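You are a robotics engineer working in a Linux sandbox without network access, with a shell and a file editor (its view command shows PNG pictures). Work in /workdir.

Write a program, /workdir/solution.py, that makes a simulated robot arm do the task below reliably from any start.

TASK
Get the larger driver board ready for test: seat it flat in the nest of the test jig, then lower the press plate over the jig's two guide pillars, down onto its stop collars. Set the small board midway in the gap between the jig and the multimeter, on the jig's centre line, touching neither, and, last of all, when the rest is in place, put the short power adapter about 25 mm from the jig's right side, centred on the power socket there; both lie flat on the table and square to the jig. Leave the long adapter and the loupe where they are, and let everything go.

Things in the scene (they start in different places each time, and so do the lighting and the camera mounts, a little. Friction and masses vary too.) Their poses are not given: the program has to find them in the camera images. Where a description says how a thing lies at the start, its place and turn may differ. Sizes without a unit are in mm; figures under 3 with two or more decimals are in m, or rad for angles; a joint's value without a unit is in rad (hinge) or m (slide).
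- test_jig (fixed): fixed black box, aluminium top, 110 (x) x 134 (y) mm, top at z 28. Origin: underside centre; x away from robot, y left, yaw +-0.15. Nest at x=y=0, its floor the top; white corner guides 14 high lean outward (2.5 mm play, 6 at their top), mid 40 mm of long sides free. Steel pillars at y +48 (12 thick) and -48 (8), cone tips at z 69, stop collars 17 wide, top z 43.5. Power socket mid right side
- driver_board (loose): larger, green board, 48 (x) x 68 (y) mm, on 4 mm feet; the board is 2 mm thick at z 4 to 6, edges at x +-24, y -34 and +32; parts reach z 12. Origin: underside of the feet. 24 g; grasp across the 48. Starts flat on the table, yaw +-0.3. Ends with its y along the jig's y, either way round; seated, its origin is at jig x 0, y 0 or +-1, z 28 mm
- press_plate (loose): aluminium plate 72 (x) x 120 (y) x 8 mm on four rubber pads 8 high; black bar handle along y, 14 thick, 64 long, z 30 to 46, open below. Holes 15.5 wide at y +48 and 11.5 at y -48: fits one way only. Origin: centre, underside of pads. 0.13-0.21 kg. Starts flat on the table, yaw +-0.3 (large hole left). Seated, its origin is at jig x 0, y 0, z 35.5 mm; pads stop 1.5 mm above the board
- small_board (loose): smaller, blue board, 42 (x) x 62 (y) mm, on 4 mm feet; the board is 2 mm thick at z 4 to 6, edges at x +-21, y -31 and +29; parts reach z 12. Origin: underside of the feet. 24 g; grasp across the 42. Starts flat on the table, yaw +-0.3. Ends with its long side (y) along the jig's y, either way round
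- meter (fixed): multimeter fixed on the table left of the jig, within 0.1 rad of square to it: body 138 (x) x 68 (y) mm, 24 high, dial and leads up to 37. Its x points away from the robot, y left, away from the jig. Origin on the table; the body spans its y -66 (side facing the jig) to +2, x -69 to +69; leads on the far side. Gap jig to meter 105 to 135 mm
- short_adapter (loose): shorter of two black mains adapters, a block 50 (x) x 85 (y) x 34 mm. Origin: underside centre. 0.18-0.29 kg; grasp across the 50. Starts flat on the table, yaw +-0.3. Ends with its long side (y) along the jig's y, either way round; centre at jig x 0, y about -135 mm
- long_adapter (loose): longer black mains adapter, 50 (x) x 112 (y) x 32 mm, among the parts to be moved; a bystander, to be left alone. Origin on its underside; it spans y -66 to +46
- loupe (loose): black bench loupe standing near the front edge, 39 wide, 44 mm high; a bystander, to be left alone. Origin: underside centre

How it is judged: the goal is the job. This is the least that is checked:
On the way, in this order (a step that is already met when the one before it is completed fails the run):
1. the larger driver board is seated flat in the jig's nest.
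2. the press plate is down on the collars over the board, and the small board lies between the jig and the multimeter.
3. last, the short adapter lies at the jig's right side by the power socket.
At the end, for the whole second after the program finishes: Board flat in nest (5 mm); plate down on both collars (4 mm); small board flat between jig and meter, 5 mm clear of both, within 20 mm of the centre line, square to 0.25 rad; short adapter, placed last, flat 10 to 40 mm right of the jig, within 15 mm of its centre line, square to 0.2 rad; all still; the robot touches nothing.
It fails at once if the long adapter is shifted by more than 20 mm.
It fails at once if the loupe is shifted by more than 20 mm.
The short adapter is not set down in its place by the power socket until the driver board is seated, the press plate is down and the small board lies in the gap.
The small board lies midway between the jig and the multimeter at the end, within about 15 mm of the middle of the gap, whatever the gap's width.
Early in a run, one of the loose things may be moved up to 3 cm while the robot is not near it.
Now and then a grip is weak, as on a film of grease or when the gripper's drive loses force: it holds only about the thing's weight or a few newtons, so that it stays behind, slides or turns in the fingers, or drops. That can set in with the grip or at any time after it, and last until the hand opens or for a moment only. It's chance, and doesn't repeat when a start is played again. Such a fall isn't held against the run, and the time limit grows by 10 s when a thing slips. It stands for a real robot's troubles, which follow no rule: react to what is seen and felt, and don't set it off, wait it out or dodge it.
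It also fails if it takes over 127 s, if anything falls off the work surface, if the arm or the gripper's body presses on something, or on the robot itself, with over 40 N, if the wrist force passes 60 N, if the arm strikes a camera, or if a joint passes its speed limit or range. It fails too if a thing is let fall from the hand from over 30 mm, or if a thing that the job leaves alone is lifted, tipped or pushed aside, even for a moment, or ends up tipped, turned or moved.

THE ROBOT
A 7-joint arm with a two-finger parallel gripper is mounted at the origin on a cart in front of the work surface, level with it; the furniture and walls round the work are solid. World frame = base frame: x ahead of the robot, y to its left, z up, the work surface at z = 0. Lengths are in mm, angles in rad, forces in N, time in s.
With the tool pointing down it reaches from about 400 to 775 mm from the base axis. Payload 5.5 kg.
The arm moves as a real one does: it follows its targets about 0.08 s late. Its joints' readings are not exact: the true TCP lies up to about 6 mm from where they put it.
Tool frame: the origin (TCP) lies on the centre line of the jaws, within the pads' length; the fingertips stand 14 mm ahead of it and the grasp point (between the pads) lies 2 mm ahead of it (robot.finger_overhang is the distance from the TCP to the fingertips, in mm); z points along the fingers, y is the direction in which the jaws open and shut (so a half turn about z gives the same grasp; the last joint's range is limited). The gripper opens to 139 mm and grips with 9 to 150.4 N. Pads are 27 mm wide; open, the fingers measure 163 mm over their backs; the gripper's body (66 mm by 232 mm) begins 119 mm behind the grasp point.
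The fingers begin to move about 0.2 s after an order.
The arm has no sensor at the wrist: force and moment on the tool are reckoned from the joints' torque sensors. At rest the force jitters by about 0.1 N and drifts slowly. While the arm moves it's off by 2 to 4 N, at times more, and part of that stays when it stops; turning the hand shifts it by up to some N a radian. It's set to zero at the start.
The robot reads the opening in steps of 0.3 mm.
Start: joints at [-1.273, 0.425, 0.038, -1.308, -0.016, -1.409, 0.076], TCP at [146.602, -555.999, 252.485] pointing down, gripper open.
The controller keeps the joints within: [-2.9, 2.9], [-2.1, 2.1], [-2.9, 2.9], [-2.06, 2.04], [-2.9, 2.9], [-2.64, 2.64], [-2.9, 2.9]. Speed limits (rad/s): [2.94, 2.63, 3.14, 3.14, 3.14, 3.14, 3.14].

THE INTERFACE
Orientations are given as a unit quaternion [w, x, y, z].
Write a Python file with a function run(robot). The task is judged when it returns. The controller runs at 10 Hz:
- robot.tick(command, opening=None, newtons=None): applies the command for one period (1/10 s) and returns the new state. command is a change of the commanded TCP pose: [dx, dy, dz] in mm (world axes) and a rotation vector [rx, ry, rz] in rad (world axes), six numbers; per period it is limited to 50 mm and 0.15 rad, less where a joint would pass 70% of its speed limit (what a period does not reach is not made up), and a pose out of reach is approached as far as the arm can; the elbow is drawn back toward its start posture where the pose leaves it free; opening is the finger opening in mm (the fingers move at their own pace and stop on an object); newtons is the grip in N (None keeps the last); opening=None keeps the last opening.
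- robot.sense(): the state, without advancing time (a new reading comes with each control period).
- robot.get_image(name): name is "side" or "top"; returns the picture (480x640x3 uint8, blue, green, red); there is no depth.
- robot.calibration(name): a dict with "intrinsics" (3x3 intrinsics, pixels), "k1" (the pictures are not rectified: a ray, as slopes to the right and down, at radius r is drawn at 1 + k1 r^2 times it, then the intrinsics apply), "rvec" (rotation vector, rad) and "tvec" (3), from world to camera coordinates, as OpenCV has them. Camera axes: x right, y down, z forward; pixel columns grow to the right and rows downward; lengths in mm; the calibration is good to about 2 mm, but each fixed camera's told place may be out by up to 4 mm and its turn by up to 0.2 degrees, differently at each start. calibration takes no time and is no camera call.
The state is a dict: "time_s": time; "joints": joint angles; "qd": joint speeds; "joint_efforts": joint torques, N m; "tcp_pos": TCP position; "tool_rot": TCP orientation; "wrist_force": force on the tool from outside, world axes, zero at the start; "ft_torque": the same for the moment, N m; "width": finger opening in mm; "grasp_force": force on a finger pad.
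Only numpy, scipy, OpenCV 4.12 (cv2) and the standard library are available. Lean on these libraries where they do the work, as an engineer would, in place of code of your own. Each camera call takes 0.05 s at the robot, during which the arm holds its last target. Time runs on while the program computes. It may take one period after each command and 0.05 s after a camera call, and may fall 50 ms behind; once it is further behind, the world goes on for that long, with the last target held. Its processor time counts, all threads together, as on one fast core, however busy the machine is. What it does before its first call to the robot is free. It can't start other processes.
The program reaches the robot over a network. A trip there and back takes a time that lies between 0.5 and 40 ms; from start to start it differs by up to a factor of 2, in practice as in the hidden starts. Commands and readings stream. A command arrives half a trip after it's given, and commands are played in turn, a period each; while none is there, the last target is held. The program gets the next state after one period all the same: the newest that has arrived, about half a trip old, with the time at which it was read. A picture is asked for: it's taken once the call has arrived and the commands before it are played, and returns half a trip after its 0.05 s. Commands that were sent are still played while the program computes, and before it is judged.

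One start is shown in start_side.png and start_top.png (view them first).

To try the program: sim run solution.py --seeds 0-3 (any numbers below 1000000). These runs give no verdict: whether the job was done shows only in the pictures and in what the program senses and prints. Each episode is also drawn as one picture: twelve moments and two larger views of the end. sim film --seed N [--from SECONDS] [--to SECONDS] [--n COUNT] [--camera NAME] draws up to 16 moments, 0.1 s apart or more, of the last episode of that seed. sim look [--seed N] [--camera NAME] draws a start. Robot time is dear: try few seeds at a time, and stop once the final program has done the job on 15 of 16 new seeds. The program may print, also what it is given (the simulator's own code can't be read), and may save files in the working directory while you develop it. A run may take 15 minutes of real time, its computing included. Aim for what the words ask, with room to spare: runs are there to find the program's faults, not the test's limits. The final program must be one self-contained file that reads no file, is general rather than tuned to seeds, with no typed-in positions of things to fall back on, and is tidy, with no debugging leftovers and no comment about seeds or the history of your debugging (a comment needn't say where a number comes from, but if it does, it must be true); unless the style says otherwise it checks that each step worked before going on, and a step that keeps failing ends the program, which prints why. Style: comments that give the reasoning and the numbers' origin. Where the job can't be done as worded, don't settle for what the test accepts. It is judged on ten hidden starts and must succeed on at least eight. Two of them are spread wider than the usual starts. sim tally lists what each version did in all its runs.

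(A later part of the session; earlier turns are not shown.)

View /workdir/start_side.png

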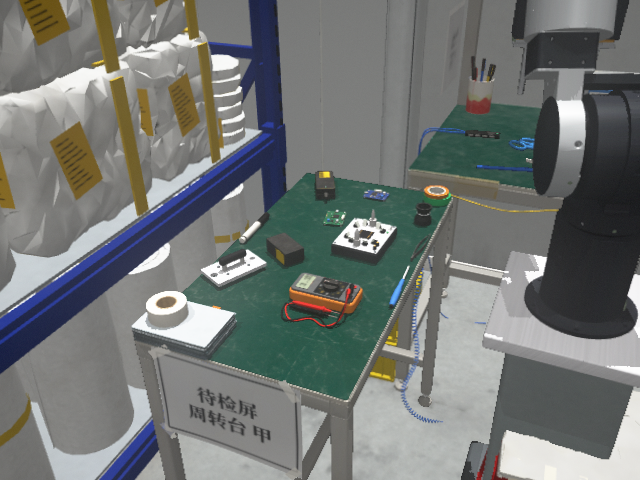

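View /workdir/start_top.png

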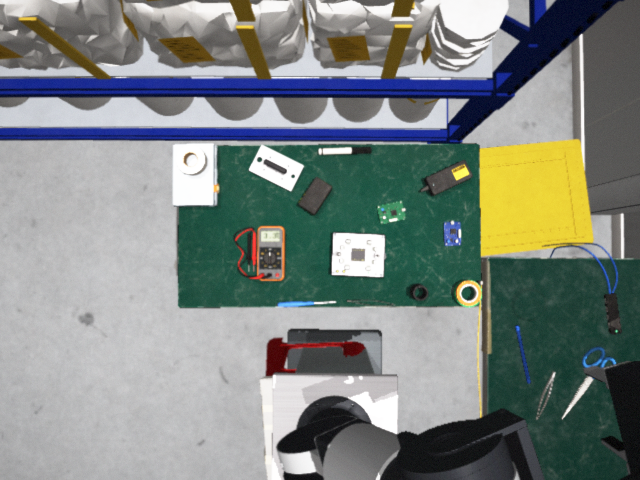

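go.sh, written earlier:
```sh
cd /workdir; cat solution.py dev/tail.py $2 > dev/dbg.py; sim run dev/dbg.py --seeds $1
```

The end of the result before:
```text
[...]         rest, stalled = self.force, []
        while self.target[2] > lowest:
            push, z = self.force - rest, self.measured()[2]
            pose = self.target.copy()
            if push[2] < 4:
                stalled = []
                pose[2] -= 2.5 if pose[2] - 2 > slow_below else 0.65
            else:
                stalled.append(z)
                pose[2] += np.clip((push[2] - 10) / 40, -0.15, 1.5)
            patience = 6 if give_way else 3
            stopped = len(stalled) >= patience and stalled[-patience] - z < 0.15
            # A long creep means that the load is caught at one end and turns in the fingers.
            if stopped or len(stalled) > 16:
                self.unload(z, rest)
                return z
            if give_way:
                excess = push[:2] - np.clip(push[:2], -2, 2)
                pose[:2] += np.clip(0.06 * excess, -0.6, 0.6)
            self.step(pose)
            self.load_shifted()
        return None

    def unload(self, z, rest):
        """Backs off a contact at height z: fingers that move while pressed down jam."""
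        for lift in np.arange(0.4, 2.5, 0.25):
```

```bash
cd /workdir; cat > dev/inj3.py <<'E'
def run(robot):
    arm=Arm(robot)
    arm.move(flat(420,-110,0,150),bulge=-60,opening=30)
    for r,z,az in ((410,50,-.25),(410,12,-.25),(400,12,-.25),(390,12,-.25),(380,12,-.25),(420,120,-.25),(740,120,-.3),(765,120,-.3),(765,50,-.3)):
        p=flat(r*math.cos(az),r*math.sin(az),0,z);arm.move(p,300);arm.wait(7)
        print(r,z,(arm.measured()-p).round(3).tolist(),arm.state['joints']);arm.target=arm.measured()
E
sh dev/go.sh 0 dev/inj3.py 2>&1 | tail -14; sed -i 's/^hook(Arm,.step.,_st)/hook(Arm,"step",lambda *a: "f" in G and _st(*a))/' dev/tail.py
```

```text
      File "/workdir/dev/dbg.py", line 1138, in run
        arm.move(flat(420,-110,0,150),bulge=-60,opening=30)
        ~~~~~~~~^^^^^^^^^^^^^^^^^^^^^^^^^^^^^^^^^^^^^^^^^^^
      File "/workdir/dev/dbg.py", line 593, in move
        self.step(np.r_[point, start[3:] + s * (pose[3:] - start[3:])], opening)
        ~~~~~~~~~^^^^^^^^^^^^^^^^^^^^^^^^^^^^^^^^^^^^^^^^^^^^^^^^^^^^^^^^^^^^^^^
      File "/workdir/dev/dbg.py", line 1105, in g
        r=f(self,*a,**k); after(self,r,pre,*a); return r
                          ~~~~~^^^^^^^^^^^^^^^
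      File "/workdir/dev/dbg.py", line 1108, in _st
        LOG.append(np.r_[s.state['time_s'],s.target,s.measured(),s.force,s.width,s.state['grasp_force'],s.state['joints']]);G['f'].write(LOG[-1].tobytes());G['f'].flush()
                                                                                                                            ~^^^^^
    KeyError: 'f'
1 run
```

```bash
cd /workdir; sh dev/go.sh 0 dev/inj3.py 2>&1 | tail -14
```

```text
seed 0: ran (18.5 s)
  peaks (forces smoothed over 0.04 s; joint_speed as a share of its limit): {'wrist_N': 1.57, 'joint_speed': 0.32}
  printed:
    410 50 [0.558, -0.218, 0.572, -0.0, 0.0, -0.002] [-0.13  0.32 -0.04 -2.03  0.02 -0.79 -1.76]
    410 12 [-0.624, 0.154, -0.164, 0.0, 0.0, 0.001] [-0.05  0.42 -0.15 -2.04  0.1  -0.69 -1.83]
    400 12 [-0.113, -0.034, -0.069, 0.0, -0.0, 0.001] [ 0.01  0.43 -0.22 -2.04  0.14 -0.69 -1.87]
    390 12 [-0.058, -0.02, -0.051, -0.0, -0.0, 0.0] [ 0.08  0.44 -0.3  -2.05  0.2  -0.68 -1.92]
    380 12 [0.037, -0.042, -0.013, -0.0, -0.0, -0.0] [ 0.14  0.45 -0.38 -2.05  0.26 -0.68 -1.97]
    420 120 [-0.196, 0.192, 0.109, 0.0, 0.0, 0.0] [ 0.14  0.33 -0.38 -1.83  0.15 -1.   -1.87]
    740 120 [-0.002, 0.002, -0.076, 0.0, -0.0, 0.0] [-0.27  0.88  0.05 -0.82 -0.04 -1.44 -1.81]
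    765 120 [-0.227, 0.016, 0.037, -0.0, 0.0, 0.0] [-0.3   0.94  0.15 -0.7  -0.12 -1.51 -1.78]
    765 50 [0.529, -0.113, 0.011, -0.0, -0.0, -0.001] [-0.31  0.97  0.16 -0.83 -0.13 -1.35 -1.77]
seed 0 drawn, picture: /workdir/pics/film_32_0.png
1 run
```

```bash
cd /workdir; PYTHONPATH=dev python3 - <<'E'
from ed import edit
edit(("""    def move_to_height(self, z, speed=250, opening=None):
        self.move(np.r_[self.target[:2], z, self.target[3:]], speed, opening=opening)""","""    def move_to_height(self, z, speed=250):
        self.move(np.r_[self.target[:2], z, self.target[3:]], speed)"""),
("    for turn in range(16):","    for iteration in range(16):"),
("max(10 * 0.6 ** turn, 1)      # wide","max(10 * 0.6 ** iteration, 1)     # wide"),
("""    CERTAIN, FOUND = 0.4, 0.7   # misfits at which to stop searching, and to accept the best
    CLUTTER_HEIGHT = 40  # taken""","""    # The misfits at which to stop searching, and to accept the best. In sample pictures a
    # loose thing mostly fitted to under 0.4, and the wrong thing never did.
    CERTAIN, FOUND = 0.4, 0.7
    CLUTTER_HEIGHT = 40     # assumed"""),
("""            if misfit > 0.9:
""","""            if misfit > 0.9:    # the meter, with leads and lettering, fits to only about 0.5
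"""),
("""        pose[2] -= 2.5 if pose[2] - 2 > slow_below else 0.65
""","""        pose[2] -= (25 if pose[2] - 2 > slow_below else 6.5) * TICK
"""),
("""        height = 22 + max(top_of(name, at) for name, at in things)
""","""        height = max(top_of(name, at) for name, at in things) + 22   # well over any error
"""),
)
E
awk 'length>100' solution.py; python3 -m py_compile solution.py; cp solution.py dev/final1.py; sim run solution.py --seeds 1000-1003
```

```text
seed 1000: ran (81.2 s, 2.12 s of it while the program computed)
  peaks (forces smoothed over 0.04 s; joint_speed as a share of its limit): {'wrist_N': 35.64, 'joint_speed': 0.39}
  printed:
    done: everything is seen in its place
seed 1001: ran (77.25 s, 1.91 s of it while the program computed)
  peaks (forces smoothed over 0.04 s; joint_speed as a share of its limit): {'wrist_N': 22.11, 'joint_speed': 0.58}
  printed:
    done: everything is seen in its place
seed 1002: ran (78.56 s, 2.11 s of it while the program computed)
  peaks (forces smoothed over 0.04 s; joint_speed as a share of its limit): {'wrist_N': 31.65, 'joint_speed': 0.49}
  printed:
    done: everything is seen in its place
seed 1003: ran (64.95 s, 1.82 s of it while the program computed)
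  peaks (forces smoothed over 0.04 s; joint_speed as a share of its limit): {'wrist_N': 24.95, 'joint_speed': 0.55}
  printed:
    stopped: the loupe, which is to be left alone, stands where the short adapter has to go
seed 1000 drawn, picture: /workdir/pics/film_36_1000.png
seed 1001 drawn, picture: /workdir/pics/film_36_1001.png
seed 1002 drawn, picture: /workdir/pics/film_36_1002.png
seed 1003 drawn, picture: /workdir/pics/film_36_1003.png
4 run
```

```bash
cd /workdir; cat > dev/ends.py <<'E'
import sys,glob,cv2,numpy as np,os
T=[]
for s in sys.argv[1:]:
    a=cv2.imread(max(glob.glob(f'pics/film_*_{s}.png'),key=os.path.getmtime))
    t=np.hstack([cv2.resize(a[810:995,160:480],(554,320),interpolation=cv2.INTER_CUBIC),cv2.resize(a[840:1030,800:1030],(388,320),interpolation=cv2.INTER_CUBIC)])
    t=np.clip(t*1.35,0,255).astype(np.uint8);cv2.putText(t,s,(5,25),0,.9,(0,255,255),2);T.append(t)
if len(T)%2: T.append(T[0]*0)
cv2.imwrite('/tmp/a.png',np.vstack([np.hstack(T[i:i+2]) for i in range(0,len(T),2)]))
E
python3 dev/ends.py 1000 1001 1002 1003
```

View /tmp/a.png

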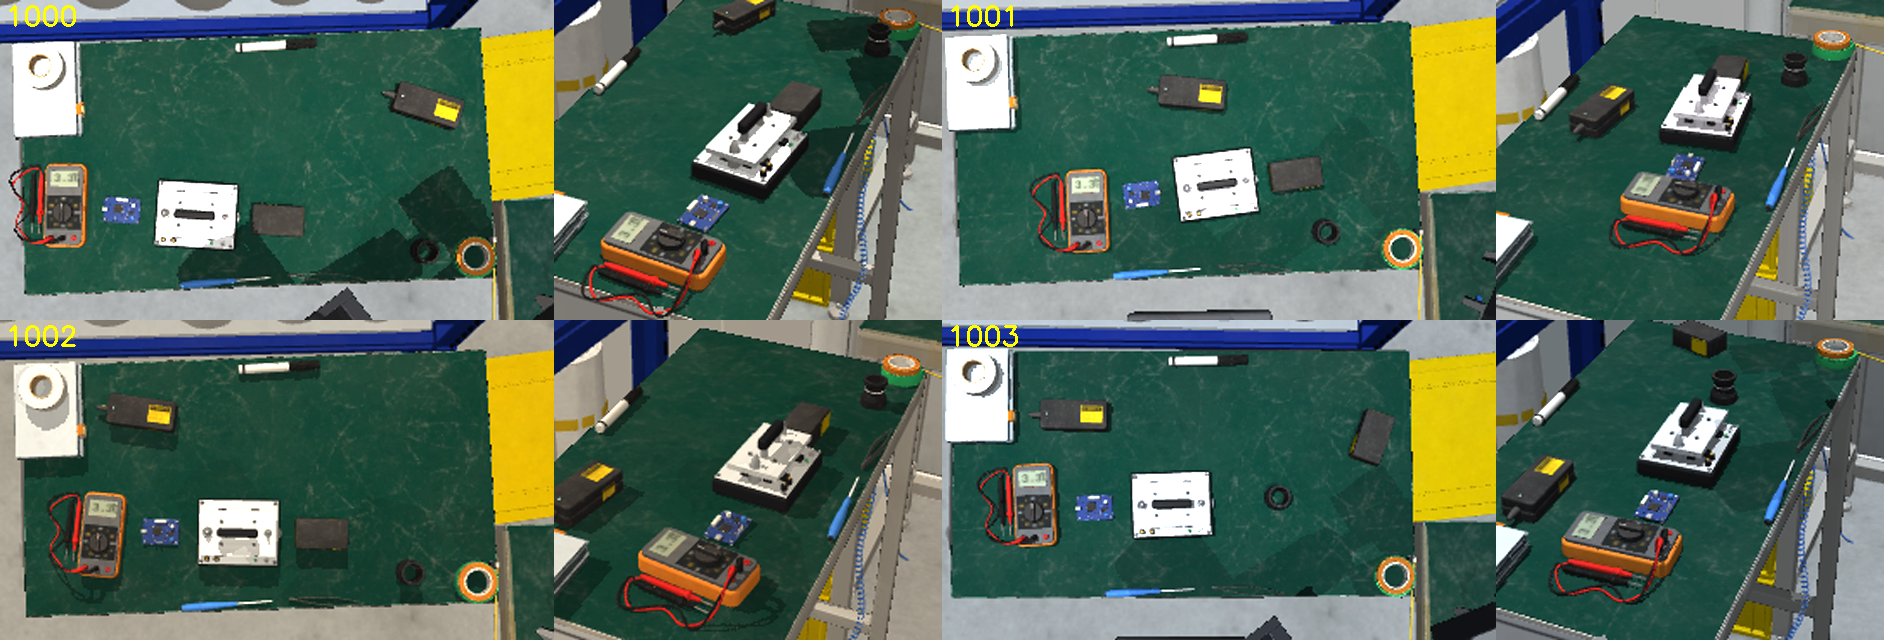

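```bash
cd /workdir; sim run solution.py --seeds 1004-1009 | grep -v drawn; python3 dev/ends.py 1004 1005 1006 1007 1008 1009
```

View /tmp/a.png

```text
seed 1004: ran (76.62 s, 1.78 s of it while the program computed)
  peaks (forces smoothed over 0.04 s; joint_speed as a share of its limit): {'wrist_N': 30.01, 'joint_speed': 0.37}
  printed:
    done: everything is seen in its place
seed 1005: ran (76.47 s, 1.92 s of it while the program computed)
  peaks (forces smoothed over 0.04 s; joint_speed as a share of its limit): {'wrist_N': 48.69, 'joint_speed': 0.54}
  printed:
    done: everything is seen in its place
seed 1006: ran (77.42 s, 2.97 s of it while the program computed)
  peaks (forces smoothed over 0.04 s; joint_speed as a share of its limit): {'wrist_N': 38.74, 'joint_speed': 0.5}
  printed:
    the short adapter goes 2 mm off its place, to keep clear of a bystander
    done: everything is seen in its place
seed 1007: ran (77.83 s, 1.78 s of it while the program computed)
  peaks (forces smoothed over 0.04 s; joint_speed as a share of its limit): {'wrist_N': 40.43, 'joint_speed': 0.59}
  printed:
    done: everything is seen in its place
seed 1008: ran (82.2 s, 2.83 s of it while the program computed)
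  peaks (forces smoothed over 0.04 s; joint_speed as a share of its limit): {'wrist_N': 35.36, 'joint_speed': 0.52}
  printed:
    done: everything is seen in its place
seed 1009: ran (65.24 s, 1.87 s of it while the program computed)
  peaks (forces smoothed over 0.04 s; joint_speed as a share of its limit): {'wrist_N': 26.66, 'joint_speed': 0.37}
  printed:
    stopped: the loupe, which is to be left alone, stands where the short adapter has to go
6 run
```

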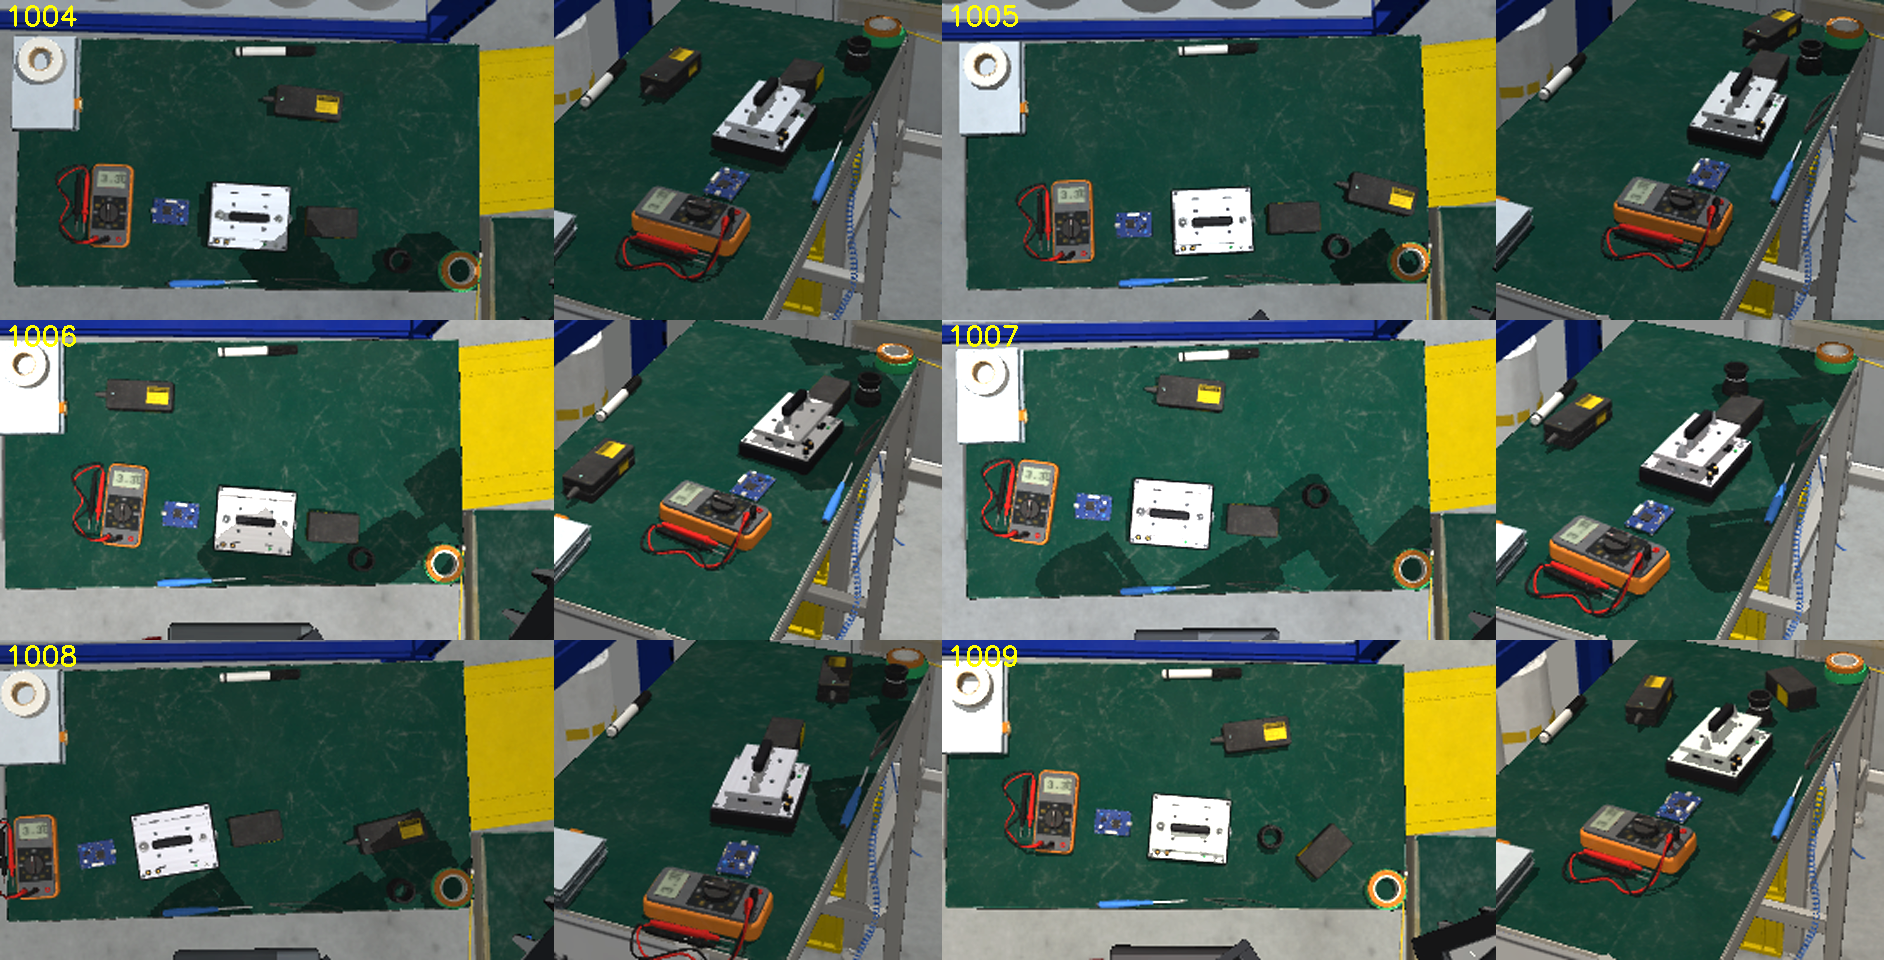

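```bash
cd /workdir; sh dev/go.sh 1005 | tee /tmp/r.txt; cat > dev/peaks.py <<'E'
import sys,glob,numpy as np
np.set_printoptions(precision=1,suppress=True,linewidth=200)
for k in sys.argv[1:]:
    L=np.fromfile(f'data/log_{k}.bin').reshape(-1,25);F=np.linalg.norm(L[:,13:16],axis=1)
    for i in range(8,len(L)-3):
        if F[i]>22 and F[i]==F[max(i-8,0):i+8].max(): print(k,'t %.1f z %.1f w %.1f'%(L[i,0],L[i,9],L[i,16]),L[i,13:16],L[i-4:i+4,15])
E
python3 dev/peaks.py $(grep -o "log [0-9]*" /tmp/r.txt | cut -d' ' -f2) 120363 173 246102 759003
```

```text
seed 1005: ran (77.56 s, 2.11 s of it while the program computed)
  peaks (forces smoothed over 0.04 s; joint_speed as a share of its limit): {'wrist_N': 48.95, 'joint_speed': 0.54}
  printed:
    log 640108
       0.7 look 
      15.0 offset [2.62 5.28 0.  ] jig [430.1  -13.68] dyaw -0.003
      17.8 look 
      22.8 pick driver board [ 554.51 -145.38    0.      5.36] room 8.0 turn 0.0 along 0.0 w 47.7 dz 3.4
      30.3 insert True [ 0.12 -0.1  -0.13]
      33.7 look  driver board err [-0.43  0.17 -0.54] yaw -0.021 tilt [-0.04  0.04] mis 0.27
      37.5 pick press plate [605.64 -29.35   0.     3.77] room 10.0 turn 0.0 along 0.0 w 13.8 dz 3.4
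      48.0 insert True [-0.4  -0.12  0.24]
      51.1 look  press plate err [-0.61 -0.23 -0.68] yaw 0.006 tilt [-0.01 -0.02] mis 0.13
      56.1 pick small board [593.42 129.87   0.     0.61] room 10.0 turn 0.0 along 0.0 w 41.7 dz 3.6
      64.5 look  small board err [-0.24 -0.45  0.  ] yaw -0.002 tilt [0. 0.] mis 0.14
      67.7 pick short adapter [ 605.18 -226.2     0.      1.45] room 10.0 turn 0.0 along 0.0 w 50.4 dz 3.6
      76.3 look  short adapter err [ 0.03 -0.4   0.  ] yaw 0.012 tilt [0. 0.] mis 0.21
    done: everything is seen in its place
seed 1005 drawn, picture: /workdir/pics/film_43_1005.png
1 run
640108 t 21.6 z 3.3 w 65.7 [-12.9   9.1  49.7] [ 0.4  0.5  1.6 36.1 49.7 28.9 14.6 11. ]
640108 t 29.7 z 28.6 w 47.7 [-1.2  0.9 24. ] [ 1.3  1.7  1.5 10.6 24.  17.4 10.9  7.1]
640108 t 73.0 z 8.1 w 50.4 [-4.2  5.5 24.4] [-1.9 -2.  12.5 15.8 24.4 24.   6.6  2.8]
120363 t 10.4 z 52.4 w 17.1 [ 19.1  -3.2 -20.5] [  2.2   2.   -0.3 -14.7 -20.5 -18.5  -7.2   1. ]
120363 t 21.8 z 3.2 w 67.8 [-9.   8.2 40.4] [ 2.3  1.8 14.1 31.2 40.4 23.2 12.6 10. ]
120363 t 53.8 z 57.1 w 13.8 [-2.9  0.2 31.3] [ 0.9  0.   1.  30.7 31.3 27.4 23.7 17.1]
120363 t 68.1 z -0.1 w 41.7 [-2.4 -0.9 22.6] [ 0.9  0.9  1.8 18.1 22.6 16.5  7.7  1.6]
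120363 t 80.9 z 8.5 w 50.1 [-5.9  1.8 25.7] [-1.2 -1.3  1.3 20.1 25.7  5.  -1.5 -0.5]
173 t 10.3 z 52.4 w 12.3 [ 17.3   0.2 -16.7] [  1.8   1.6  -5.6 -13.9 -16.7  -0.9   7.4   7.5]
173 t 35.9 z -0.4 w 66.6 [-9.5  0.9 35.9] [ 2.6  2.9 17.4 26.3 35.9 23.3 15.1 13.5]
173 t 44.6 z 28.0 w 47.7 [-3.4  2.1 23.2] [ 3.4  3.   5.1 20.8 23.2 15.1  7.3  8.7]
173 t 62.7 z 57.0 w 13.8 [-0.8  4.6 28. ] [ 1.6  1.4  4.1 27.8 28.  16.   8.3  9.1]
173 t 70.2 z -0.3 w 62.1 [-3.5  4.9 23.9] [ 2.4  2.7  2.8  3.2 23.9 23.3 19.1 13.4]
173 t 90.0 z 8.4 w 50.1 [-7.4  6.3 30.9] [18.9 23.5  1.   3.4 30.9 13.7 -1.4 -1.2]
246102 t 30.6 z 28.5 w 47.7 [-5.5  1.5 23. ] [16.2 20.3 21.4 22.8 23.  16.  10.1  9.4]
246102 t 46.6 z 57.6 w 13.8 [-3.8 -0.4 23. ] [ 0.5 -0.1  0.   3.5 23.  18.8 14.3  9.7]
246102 t 53.9 z 0.6 w 61.8 [-5.9  5.3 25.8] [ 0.7 12.8 18.9 24.7 25.8 12.  10.7  7.2]
246102 t 73.7 z 8.0 w 50.1 [-8.3  2.6 32.2] [31.2 27.7 -1.5 -1.9 32.2 30.3  2.3 -2. ]
759003 t 47.1 z 27.4 w 47.4 [-7.6  4.  32.8] [ 0.2  0.3 28.7 31.8 32.8 14.5  3.5  7.9]
759003 t 89.9 z 56.9 w 13.8 [-4.9  2.  22.9] [ 4.4 19.7 21.1 22.4 22.9 15.2 10.4 13.2]
```

```bash
cd /workdir; PYTHONPATH=dev python3 - <<'E'
from ed import edit
edit((("    def lower(self","        rest, stalled = "),'''    def lower(self, lowest, speed, slow_below=-math.inf, give_way=False):
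        """Lowers until something stops the hand; returns at what height, or None. With
        give_way it yields sideways, so that cones and sloping guides can centre the load.

        At 6.5 mm/s the bare fingertips met the table with up to 50 N, hence the still
        slower speed where the table is expected. A load that is met early is less of a
        risk, as it slides in the fingers. The force reading alone may be off by 4 N, so
        the hand must also have stopped moving."""
'''),
("""                pose[2] -= (25 if pose[2] - 2 > slow_below else 6.5) * TICK
            else:
                stalled.append(z)
                pose[2] += np.clip((push[2] - 10) / 40, -0.15, 1.5)
""","""                pose[2] -= TICK * (speed if pose[2] - speed * TICK > slow_below else TOUCH_SPEED)
            else:
                # Presses with about 10 N; the arm's stiffness is about 20 N/mm.
                stalled.append(z)
                pose[2] = z - 0.3 if push[2] > 12 else pose[2] - np.clip((10 - push[2]) / 40, 0, 1)
"""),
("TICK = 0.1\n","TICK = 0.1\nGUARDED_SPEED, TOUCH_SPEED = 6.5, 3.5     # mm/s, see Arm.lower\n"),
("z = arm.lower(math.inf, at[2] - (doubt + 3 if tips < 5 else 0))","z = arm.lower(at[2] - (doubt + 3 if tips < 5 else 0), GUARDED_SPEED, at[2] + doubt)"),
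("arm.lower(hand[2] + 4, hand[2] - 5)","arm.lower(hand[2] - 5, 20, hand[2] + 2)"),
("z = arm.lower(math.inf, hand[2] - 7, give_way=True)","z = arm.lower(hand[2] - 7, GUARDED_SPEED, hand[2] + 1, give_way=True)"),
)
E
awk 'length>100' solution.py; sh dev/go.sh 1005 | tee /tmp/r.txt; sh dev/go.sh 0 dev/inj1.py;  sed -i 's/F\[i\]>22/F[i]>15/' dev/peaks.py; python3 dev/peaks.py 640108 205388
```

```text
seed 1005: ran (45.3 s, 3.24 s of it while the program computed)
  peaks (forces smoothed over 0.04 s; joint_speed as a share of its limit): {'wrist_N': 18.3, 'joint_speed': 0.37}
  printed:
    log 640108
       0.7 look 
      15.0 offset [2.61 5.26 0.  ] jig [430.12 -13.67] dyaw -0.003
      17.8 look 
      23.1 pick driver board [ 554.47 -145.4     0.      5.35] room 8.0 turn 0.0 along 0.0 w 47.7 dz 3.5
    driver board: it slipped out of the fingers; looking again
      27.4 look 
    moving the short adapter to a free place first
      30.4 pick short adapter [ 605.26 -226.27    0.      1.45] room 10.0 turn 0.0 along 0.0 w 50.4 dz 3.5
      39.3 look  short adapter err [0.98 3.5  0.  ] yaw -0.039 tilt [0. 0.] mis 0.28
      40.9 look 
      42.5 look 
      44.0 look 
    stopped: can't find the driver board lying right side up on the bench
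seed 1005 drawn, picture: /workdir/pics/film_44_1005.png
1 run
seed 0: ran (82.76 s, 2.23 s of it while the program computed)
  peaks (forces smoothed over 0.04 s; joint_speed as a share of its limit): {'wrist_N': 22.65, 'joint_speed': 0.48}
  printed:
    log 205388
       0.7 look 
      14.8 offset [-2.49 -0.06  0.  ] jig [435.42  70.52] dyaw 0.003
      17.8 look 
    inject 4.5
      24.1 pick driver board [622.38 220.24   0.     1.84] room 10.0 turn 0.0 along 4.5 w 47.7 dz 3.7
      32.6 insert True [ 0.51 -1.62 -0.17]
      36.2 look  driver board err [ 0.48 -1.14 -1.5 ] yaw -0.003 tilt [0.01 0.05] mis 0.31
    inject 4.5
      39.8 pick press plate [630.03  67.32   0.     4.28] room 10.0 turn 0.0 along 4.5 w 13.8 dz 3.7
      50.0 insert True [-0.36  3.01  0.16]
      53.4 look  press plate err [-0.04 -2.68 -2.01] yaw 0.002 tilt [-0.01 -0.01] mis 0.20
      58.4 pick small board [ 656.75 -232.14    0.      1.65] room 10.0 turn 0.0 along 0.0 w 41.7 dz 4.1
      68.4 look  small board err [-0.28 -1.13  0.  ] yaw 0.004 tilt [0. 0.] mis 0.17
      72.4 pick short adapter [578.95 -45.54   0.     0.69] room 10.0 turn 0.0 along 0.0 w 50.4 dz 4.1
      81.5 look  short adapter err [-0.64  0.59  0.  ] yaw 0.015 tilt [0. 0.] mis 0.16
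    done: everything is seen in its place
seed 0 drawn, picture: /workdir/pics/film_45_0.png
1 run
640108 t 4.9 z 51.6 w 106.8 [-0.1 16.6  3.3] [-0.   0.1  0.8  3.   3.3 -0.1 -3.2 -2.7]
640108 t 22.2 z 3.5 w 66.0 [-3.9  2.4 15.8] [ 0.3  0.1  0.4 10.5 15.8  6.4 -0.1 -0.2]
205388 t 10.2 z 51.6 w 11.4 [-13.9  -4.4  10.3] [ 0.2  0.5  0.3  5.2 10.3  3.7 -1.7  0.5]
205388 t 23.0 z 3.7 w 68.1 [-11.9  -1.2  22.2] [ 0.7  7.9 14.4 19.9 22.2 13.4 11.2  7.5]
205388 t 64.4 z 0.3 w 41.7 [-6.9 -7.7 12.9] [ 0.9  1.   1.1  7.2 12.9 10.1  1.2  0.7]
205388 t 77.8 z 8.5 w 50.4 [-7.8 -4.5 15.8] [-1.8 -1.9 -0.9 13.9 15.8 15.8 15.8 14.9]
```

```bash
cd /workdir; python3 dev/show.py 640108 22 24.8 | cut -c1-120; sim film --seed 1005 --from 23 --to 24.6 --n 16; python3 dev/crop.py 640108 1:DRIVER 2:DRIVER 3:DRIVER 4:DRIVER
```

View /tmp/a.png

```text
22.1 [ 553.87 -144.6     2.6    -0.93] e [-0.01 -0.06  0.88] F [-1.8  1.3 10.5] w 66.0 g 5.1
22.2 [ 553.87 -144.6     2.6    -0.93] e [ 0.01 -0.08  0.86] F [-3.9  2.4 15.8] w 66.0 g 7.6
22.3 [ 553.87 -144.6     3.16   -0.93] e [ 0.   -0.07  0.34] F [-1.4  0.6  6.4] w 66.0 g 3.0
22.4 [ 553.87 -144.6     3.9    -0.93] e [ 0.03 -0.06 -0.27] F [ 0.1 -0.6 -0.1] w 66.0 g 0.0
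22.5 [ 553.87 -144.6     4.7    -0.93] e [ 0.47 -0.17 -0.49] F [ 0.2 -0.7 -0.2] w 66.0 g 0.0
22.6 [ 553.87 -144.6     1.2    -0.93] e [ 0.42 -0.18  0.28] F [ 0.1 -0.3 -0.6] w 66.0 g 0.0
22.7 [ 553.87 -144.6     1.2    -0.93] e [ 0.47 -0.17  0.53] F [ 0.1 -0.6 -0.6] w 66.0 g 0.0
22.8 [ 553.87 -144.6     1.2    -0.93] e [ 0.19 -0.1   0.37] F [-0.1 -0.7 -0.5] w 59.1 g 0.0
22.9 [ 553.87 -144.6     1.2    -0.93] e [ 0.01 -0.07  0.28] F [-0.1 -0.7 -0.5] w 51.3 g 0.0
23.0 [ 553.87 -144.6     1.2    -0.93] e [-0.03 -0.05  0.29] F [-0.1 -0.6 -0.7] w 47.7 g 15.0
23.1 [ 553.87 -144.6     1.2    -0.93] e [-0.06 -0.04  0.33] F [-0.1 -0.7 -0.8] w 47.7 g 15.0
23.2 [ 553.87 -144.6     2.36   -0.93] e [-0.22 -0.01 -0.62] F [-0.1 -0.8 -1.1] w 48.0 g 3.6
23.3 [ 553.87 -144.6     5.84   -0.93] e [-1.15  0.16 -2.86] F [ 0.3 -1.  -2.4] w 48.0 g 3.3
23.4 [ 553.87 -144.6    12.8    -0.93] e [-0.85 -0.51 -5.14] F [ 0.6 -3.2  6.7] w 22.5 g 15.4
23.5 [ 553.87 -144.6    23.24   -0.93] e [-0.95 -0.32 -7.69] F [ 0.7 -1.9  0.6] w 8.7 g 14.1
23.6 [ 553.87 -144.6    37.16   -0.93] e [ -1.44   0.33 -10.45] F [-1.3 -1.6 -2.7] w 3.6 g 13.5
23.7 [ 553.87 -144.6    52.24   -0.93] e [ -0.71   0.18 -10.7 ] F [-0.3 -2.6 -1.6] w 1.5 g 13.3
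23.8 [ 553.87 -144.6    66.16   -0.93] e [-0.06 -0.   -8.98] F [ 0.5 -0.5 -1.2] w 1.5 g 13.9
23.9 [ 553.87 -144.6    76.6    -0.93] e [ 0.42 -0.1  -5.77] F [ 0.3 -0.8 -1.1] w 1.5 g 13.9
24.0 [ 553.87 -144.6    83.56   -0.93] e [ 0.52 -0.14 -3.25] F [-0.5 -2.1 -1.1] w 1.5 g 13.9
24.1 [ 553.87 -144.6    87.04   -0.93] e [ 0.23 -0.09 -1.44] F [-0.4 -2.2 -0.7] w 1.5 g 13.9
24.2 [ 553.87 -144.6    88.2    -0.93] e [-0.13 -0.03 -0.48] F [-1.  -1.8 -1.8] w 1.5 g 13.9
24.3 [ 553.87 -144.6    88.2    -0.93] e [-0.39  0.01 -0.13] F [-0.7 -1.8 -2.3] w 1.5 g 13.9
24.4 [ 553.87 -144.6    88.2    -0.93] e [-0.31  0.   -0.18] F [-0.7 -1.7 -2.1] w 1.5 g 13.9
24.5 [ 553.87 -144.6    88.2    -0.93] e [-0.15 -0.02 -0.07] F [-1.  -2.1 -2.1] w 1.5 g 13.9
24.6 [ 553.87 -144.6    89.57   -0.93] e [-0.17 -0.02 -0.99] F [-0.7 -2.2 -1.4] w 1.5 g 13.9
24.7 [ 553.87 -144.6    93.69   -0.93] e [-0.88  0.14 -3.32] F [-1.1 -2.  -1.3] w 1.5 g 13.9
24.8 [ 553.87 -144.6   101.93   -0.93] e [-0.89  0.15 -6.33] F [-0.9 -2.  -2.2] w 1.5 g 13.9

picture: /workdir/pics/part_2_1005.png
```

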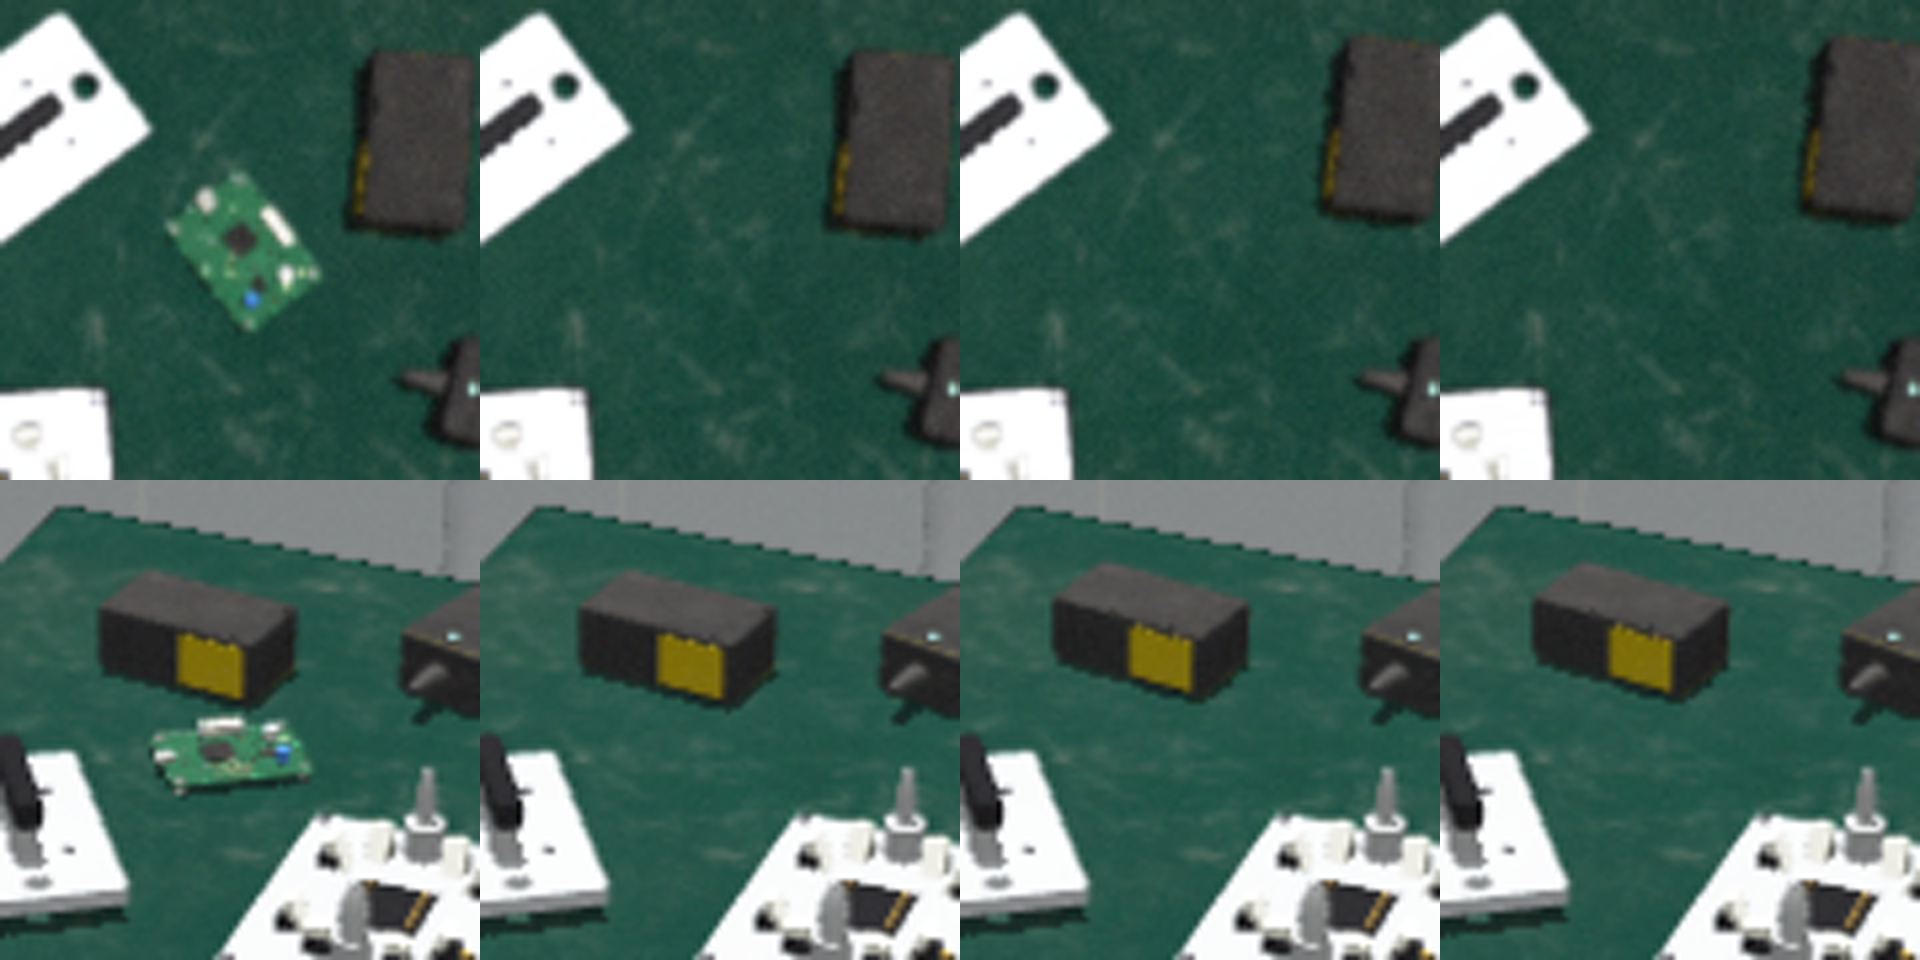

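```bash
cd /workdir; python3 dev/show.py 120363 37.2 38.6 | cut -c1-120; PYTHONPATH=dev python3 - <<'E'
from ed import edit
edit((("            # Going down, it must stop","    def move_to_height"),'''            if pose[2] < start[2]:      # stop at once: what fell lies under the fingertips
                self.check_load()
        self.check_load()

    def check_load(self):
        if self.squeeze is not None and self.width < self.squeeze + 0.7:
            self.squeeze = None
            raise Retry('it slipped out of the fingers')

'''),
("            self.load_shifted()\n        return None","            self.check_load()\n        return None"),
("        self.held_width = None\n        self.target","        self.squeeze = None             # the commanded opening while something is held\n        self.target"),
(("    def close(self","        for _ in range(15)"),'''    def close(self, width, newtons):
        """Grips something of that width; returns whether it is between the pads.

        The jaws are sent only 2.5 mm past the width. Should the grip fail they then stay
        there, instead of snapping shut on a board's parts and flipping it on edge."""
        squeeze = width - 2.5
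        for opening in np.arange(self.width - 8, squeeze, -8):      # slowly, not to flick it
            self.step(None, opening, newtons)
        previous = math.inf
        for tick in range(12):
            self.step(None, squeeze, newtons)
            if tick >= 3 and abs(previous - self.width) < 0.2:
                break
            previous = self.width
        self.squeeze = squeeze
        return squeeze + 0.7 <= self.width < width + 4

    def release(self, opening):
        self.squeeze = None
'''),
("""        arm.close(grasp.width, newtons)
        if abs(arm.width - grasp.width) > 4:
""","""        if not arm.close(grasp.width, newtons):
"""),
("""raise Retry(f'the fingers shut to {felt:.0f} mm instead of {grasp.width}')""","""raise Retry(f'the fingers shut to {felt:.1f} mm instead of {grasp.width}')"""),
("yaw + spot[3] - pose[3], at_any_rate=True)","yaw + spot[3] - pose[3])"),
(("    def put(self","        arm, tips = self.arm, GRASPS[name][1]\n        hand ="),'''    def put(self, name, grasp, goal, yaw):
        """Sets the load down and lets go; returns False, still holding it, if it doesn't
        get down to its seat in the jig."""
'''),
("""        well_held = abs(arm.width - grasp.width) < 4
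        if not (well_held or at_any_rate):
            return False
""",""),
("            arm.move_to_height(hand[2] + (12 if well_held and tips < 5 else 20))","            # It may hang lower than it was gripped: a board by 5 mm, the others by more.\n            arm.move_to_height(hand[2] + (10 if tips < 5 else 20))"),
)
E
grep -n "held_width\|load_shifted" solution.py dev/*.py | grep -v "final1\|dbg"; sh dev/go.sh 1005; python3 - <<'E'
import numpy as np
L=np.fromfile('/workdir/data/log_640108.bin').reshape(-1,25)
for w in (48,14,42,50):
    m=(abs(L[:,16]-w)<1.5)&(L[:,9]>35)&(L[:,0]>20)&(L[:,17]>0);print(w,m.sum(),np.percentile(L[m,16],[0,50,100]),np.percentile(L[m,17],[0,50,100]))
E
```

```text
37.2 [561.04 108.48  22.     0.08] e [-0.04 -0.06  0.55] F [ 1.1 -2.3  1. ] w 27.0 g 0.0
37.3 [561.04 108.48  22.     0.08] e [ 0.04 -0.03  0.38] F [ 1.  -2.2  0.9] w 19.2 g 0.0
37.4 [561.04 108.48  22.     0.08] e [ 0.17 -0.01  0.36] F [ 0.1 -2.7  2.7] w 13.8 g 40.0
37.5 [561.04 108.48  22.     0.08] e [0.24 0.   0.37] F [ 0.2 -2.8  2.1] w 13.8 g 40.0
37.6 [561.04 108.48  23.16   0.08] e [ 0.25  0.05 -0.59] F [ 0.9 -2.9  0.2] w 14.1 g 7.6
37.7 [561.04 108.48  26.64   0.08] e [-0.46 -0.09 -3.21] F [ 1.1 -2.5 -0.9] w 14.1 g 7.3
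37.8 [561.04 108.48  33.6    0.08] e [-1.23 -0.28 -6.69] F [ 1.  -2.5 -2. ] w 14.1 g 7.3
37.9 [561.04 108.48  44.04   0.08] e [-1.19 -0.3  -8.8 ] F [ 0.3 -1.8 -2.4] w 14.1 g 7.3
38.0 [561.04 108.48  57.96   0.08] e [ -0.57  -0.18 -10.19] F [ 0.7 -1.9 -2.2] w 9.0 g 0.0
38.1 [561.04 108.48  73.04   0.08] e [ 0.18 -0.03 -9.95] F [ 1.3 -0.5 -1.4] w 1.2 g 0.0
38.2 [561.04 108.48  86.96   0.08] e [ 0.69  0.06 -8.3 ] F [ 1.5 -1.9 -1.7] w 0.6 g 0.0
38.3 [561.04 108.48  97.4    0.08] e [ 1.03  0.12 -5.24] F [ 1.3 -1.7 -0.1] w 0.6 g 0.0
38.4 [561.04 108.48 104.36   0.08] e [ 0.9   0.13 -2.92] F [2.  0.3 0.4] w 0.6 g 0.0
38.5 [561.04 108.48 107.84   0.08] e [ 0.44  0.02 -1.27] F [ 1.7 -0.2 -0. ] w 0.6 g 0.0

dev/inj2.py:5:    elif j and self.held_width and self.target[2]>50:
dev/inj2.py:6:        w=round(self.held_width)
seed 1005: ran (79.35 s, 2.1 s of it while the program computed)
  peaks (forces smoothed over 0.04 s; joint_speed as a share of its limit): {'wrist_N': 18.56, 'joint_speed': 0.54}
  printed:
    log 640108
       0.7 look 
      15.0 offset [2.62 5.28 0.  ] jig [430.1  -13.68] dyaw -0.003
      17.8 look 
      23.1 pick driver board [ 554.47 -145.4     0.      5.35] room 9.0 turn 0.0 along 0.0 w 47.7 dz 3.5
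      30.7 insert True [ 0.08 -0.15 -0.35]
      34.1 look  driver board err [ 0.1   0.18 -0.54] yaw -0.020 tilt [-0.04  0.03] mis 0.27
      37.9 pick press plate [605.65 -29.34   0.     3.77] room 10.0 turn 0.0 along 0.0 w 13.8 dz 3.5
      48.6 insert True [-0.32 -0.15  0.31]
      51.6 look  press plate err [-0.63 -0.19 -0.7 ] yaw 0.006 tilt [-0.01 -0.02] mis 0.13
      57.2 pick small board [593.34 129.91   0.     0.61] room 10.0 turn 0.0 along 0.0 w 41.7 dz 3.6
      66.0 look  small board err [-0.38 -0.41  0.  ] yaw -0.007 tilt [0. 0.] mis 0.16
      69.2 pick short adapter [ 605.09 -226.17    0.      1.45] room 10.0 turn 0.0 along 0.0 w 50.4 dz 3.6
      78.0 look  short adapter err [ 0.69 -0.4   0.  ] yaw 0.013 tilt [0. 0.] mis 0.20
    done: everything is seen in its place
seed 1005 drawn, picture: /workdir/pics/film_46_1005.png
1 run
48 53 [47.7 47.7 47.7] [14.9825871  14.99909878 15.0002481 ]
14 106 [13.8 13.8 13.8] [39.97521222 39.98441219 39.98670459]
Traceback (most recent call last):
  File "<stdin>", line 4, in <module>
IndexError: index -1 is out of bounds for axis 0 with size 0
```

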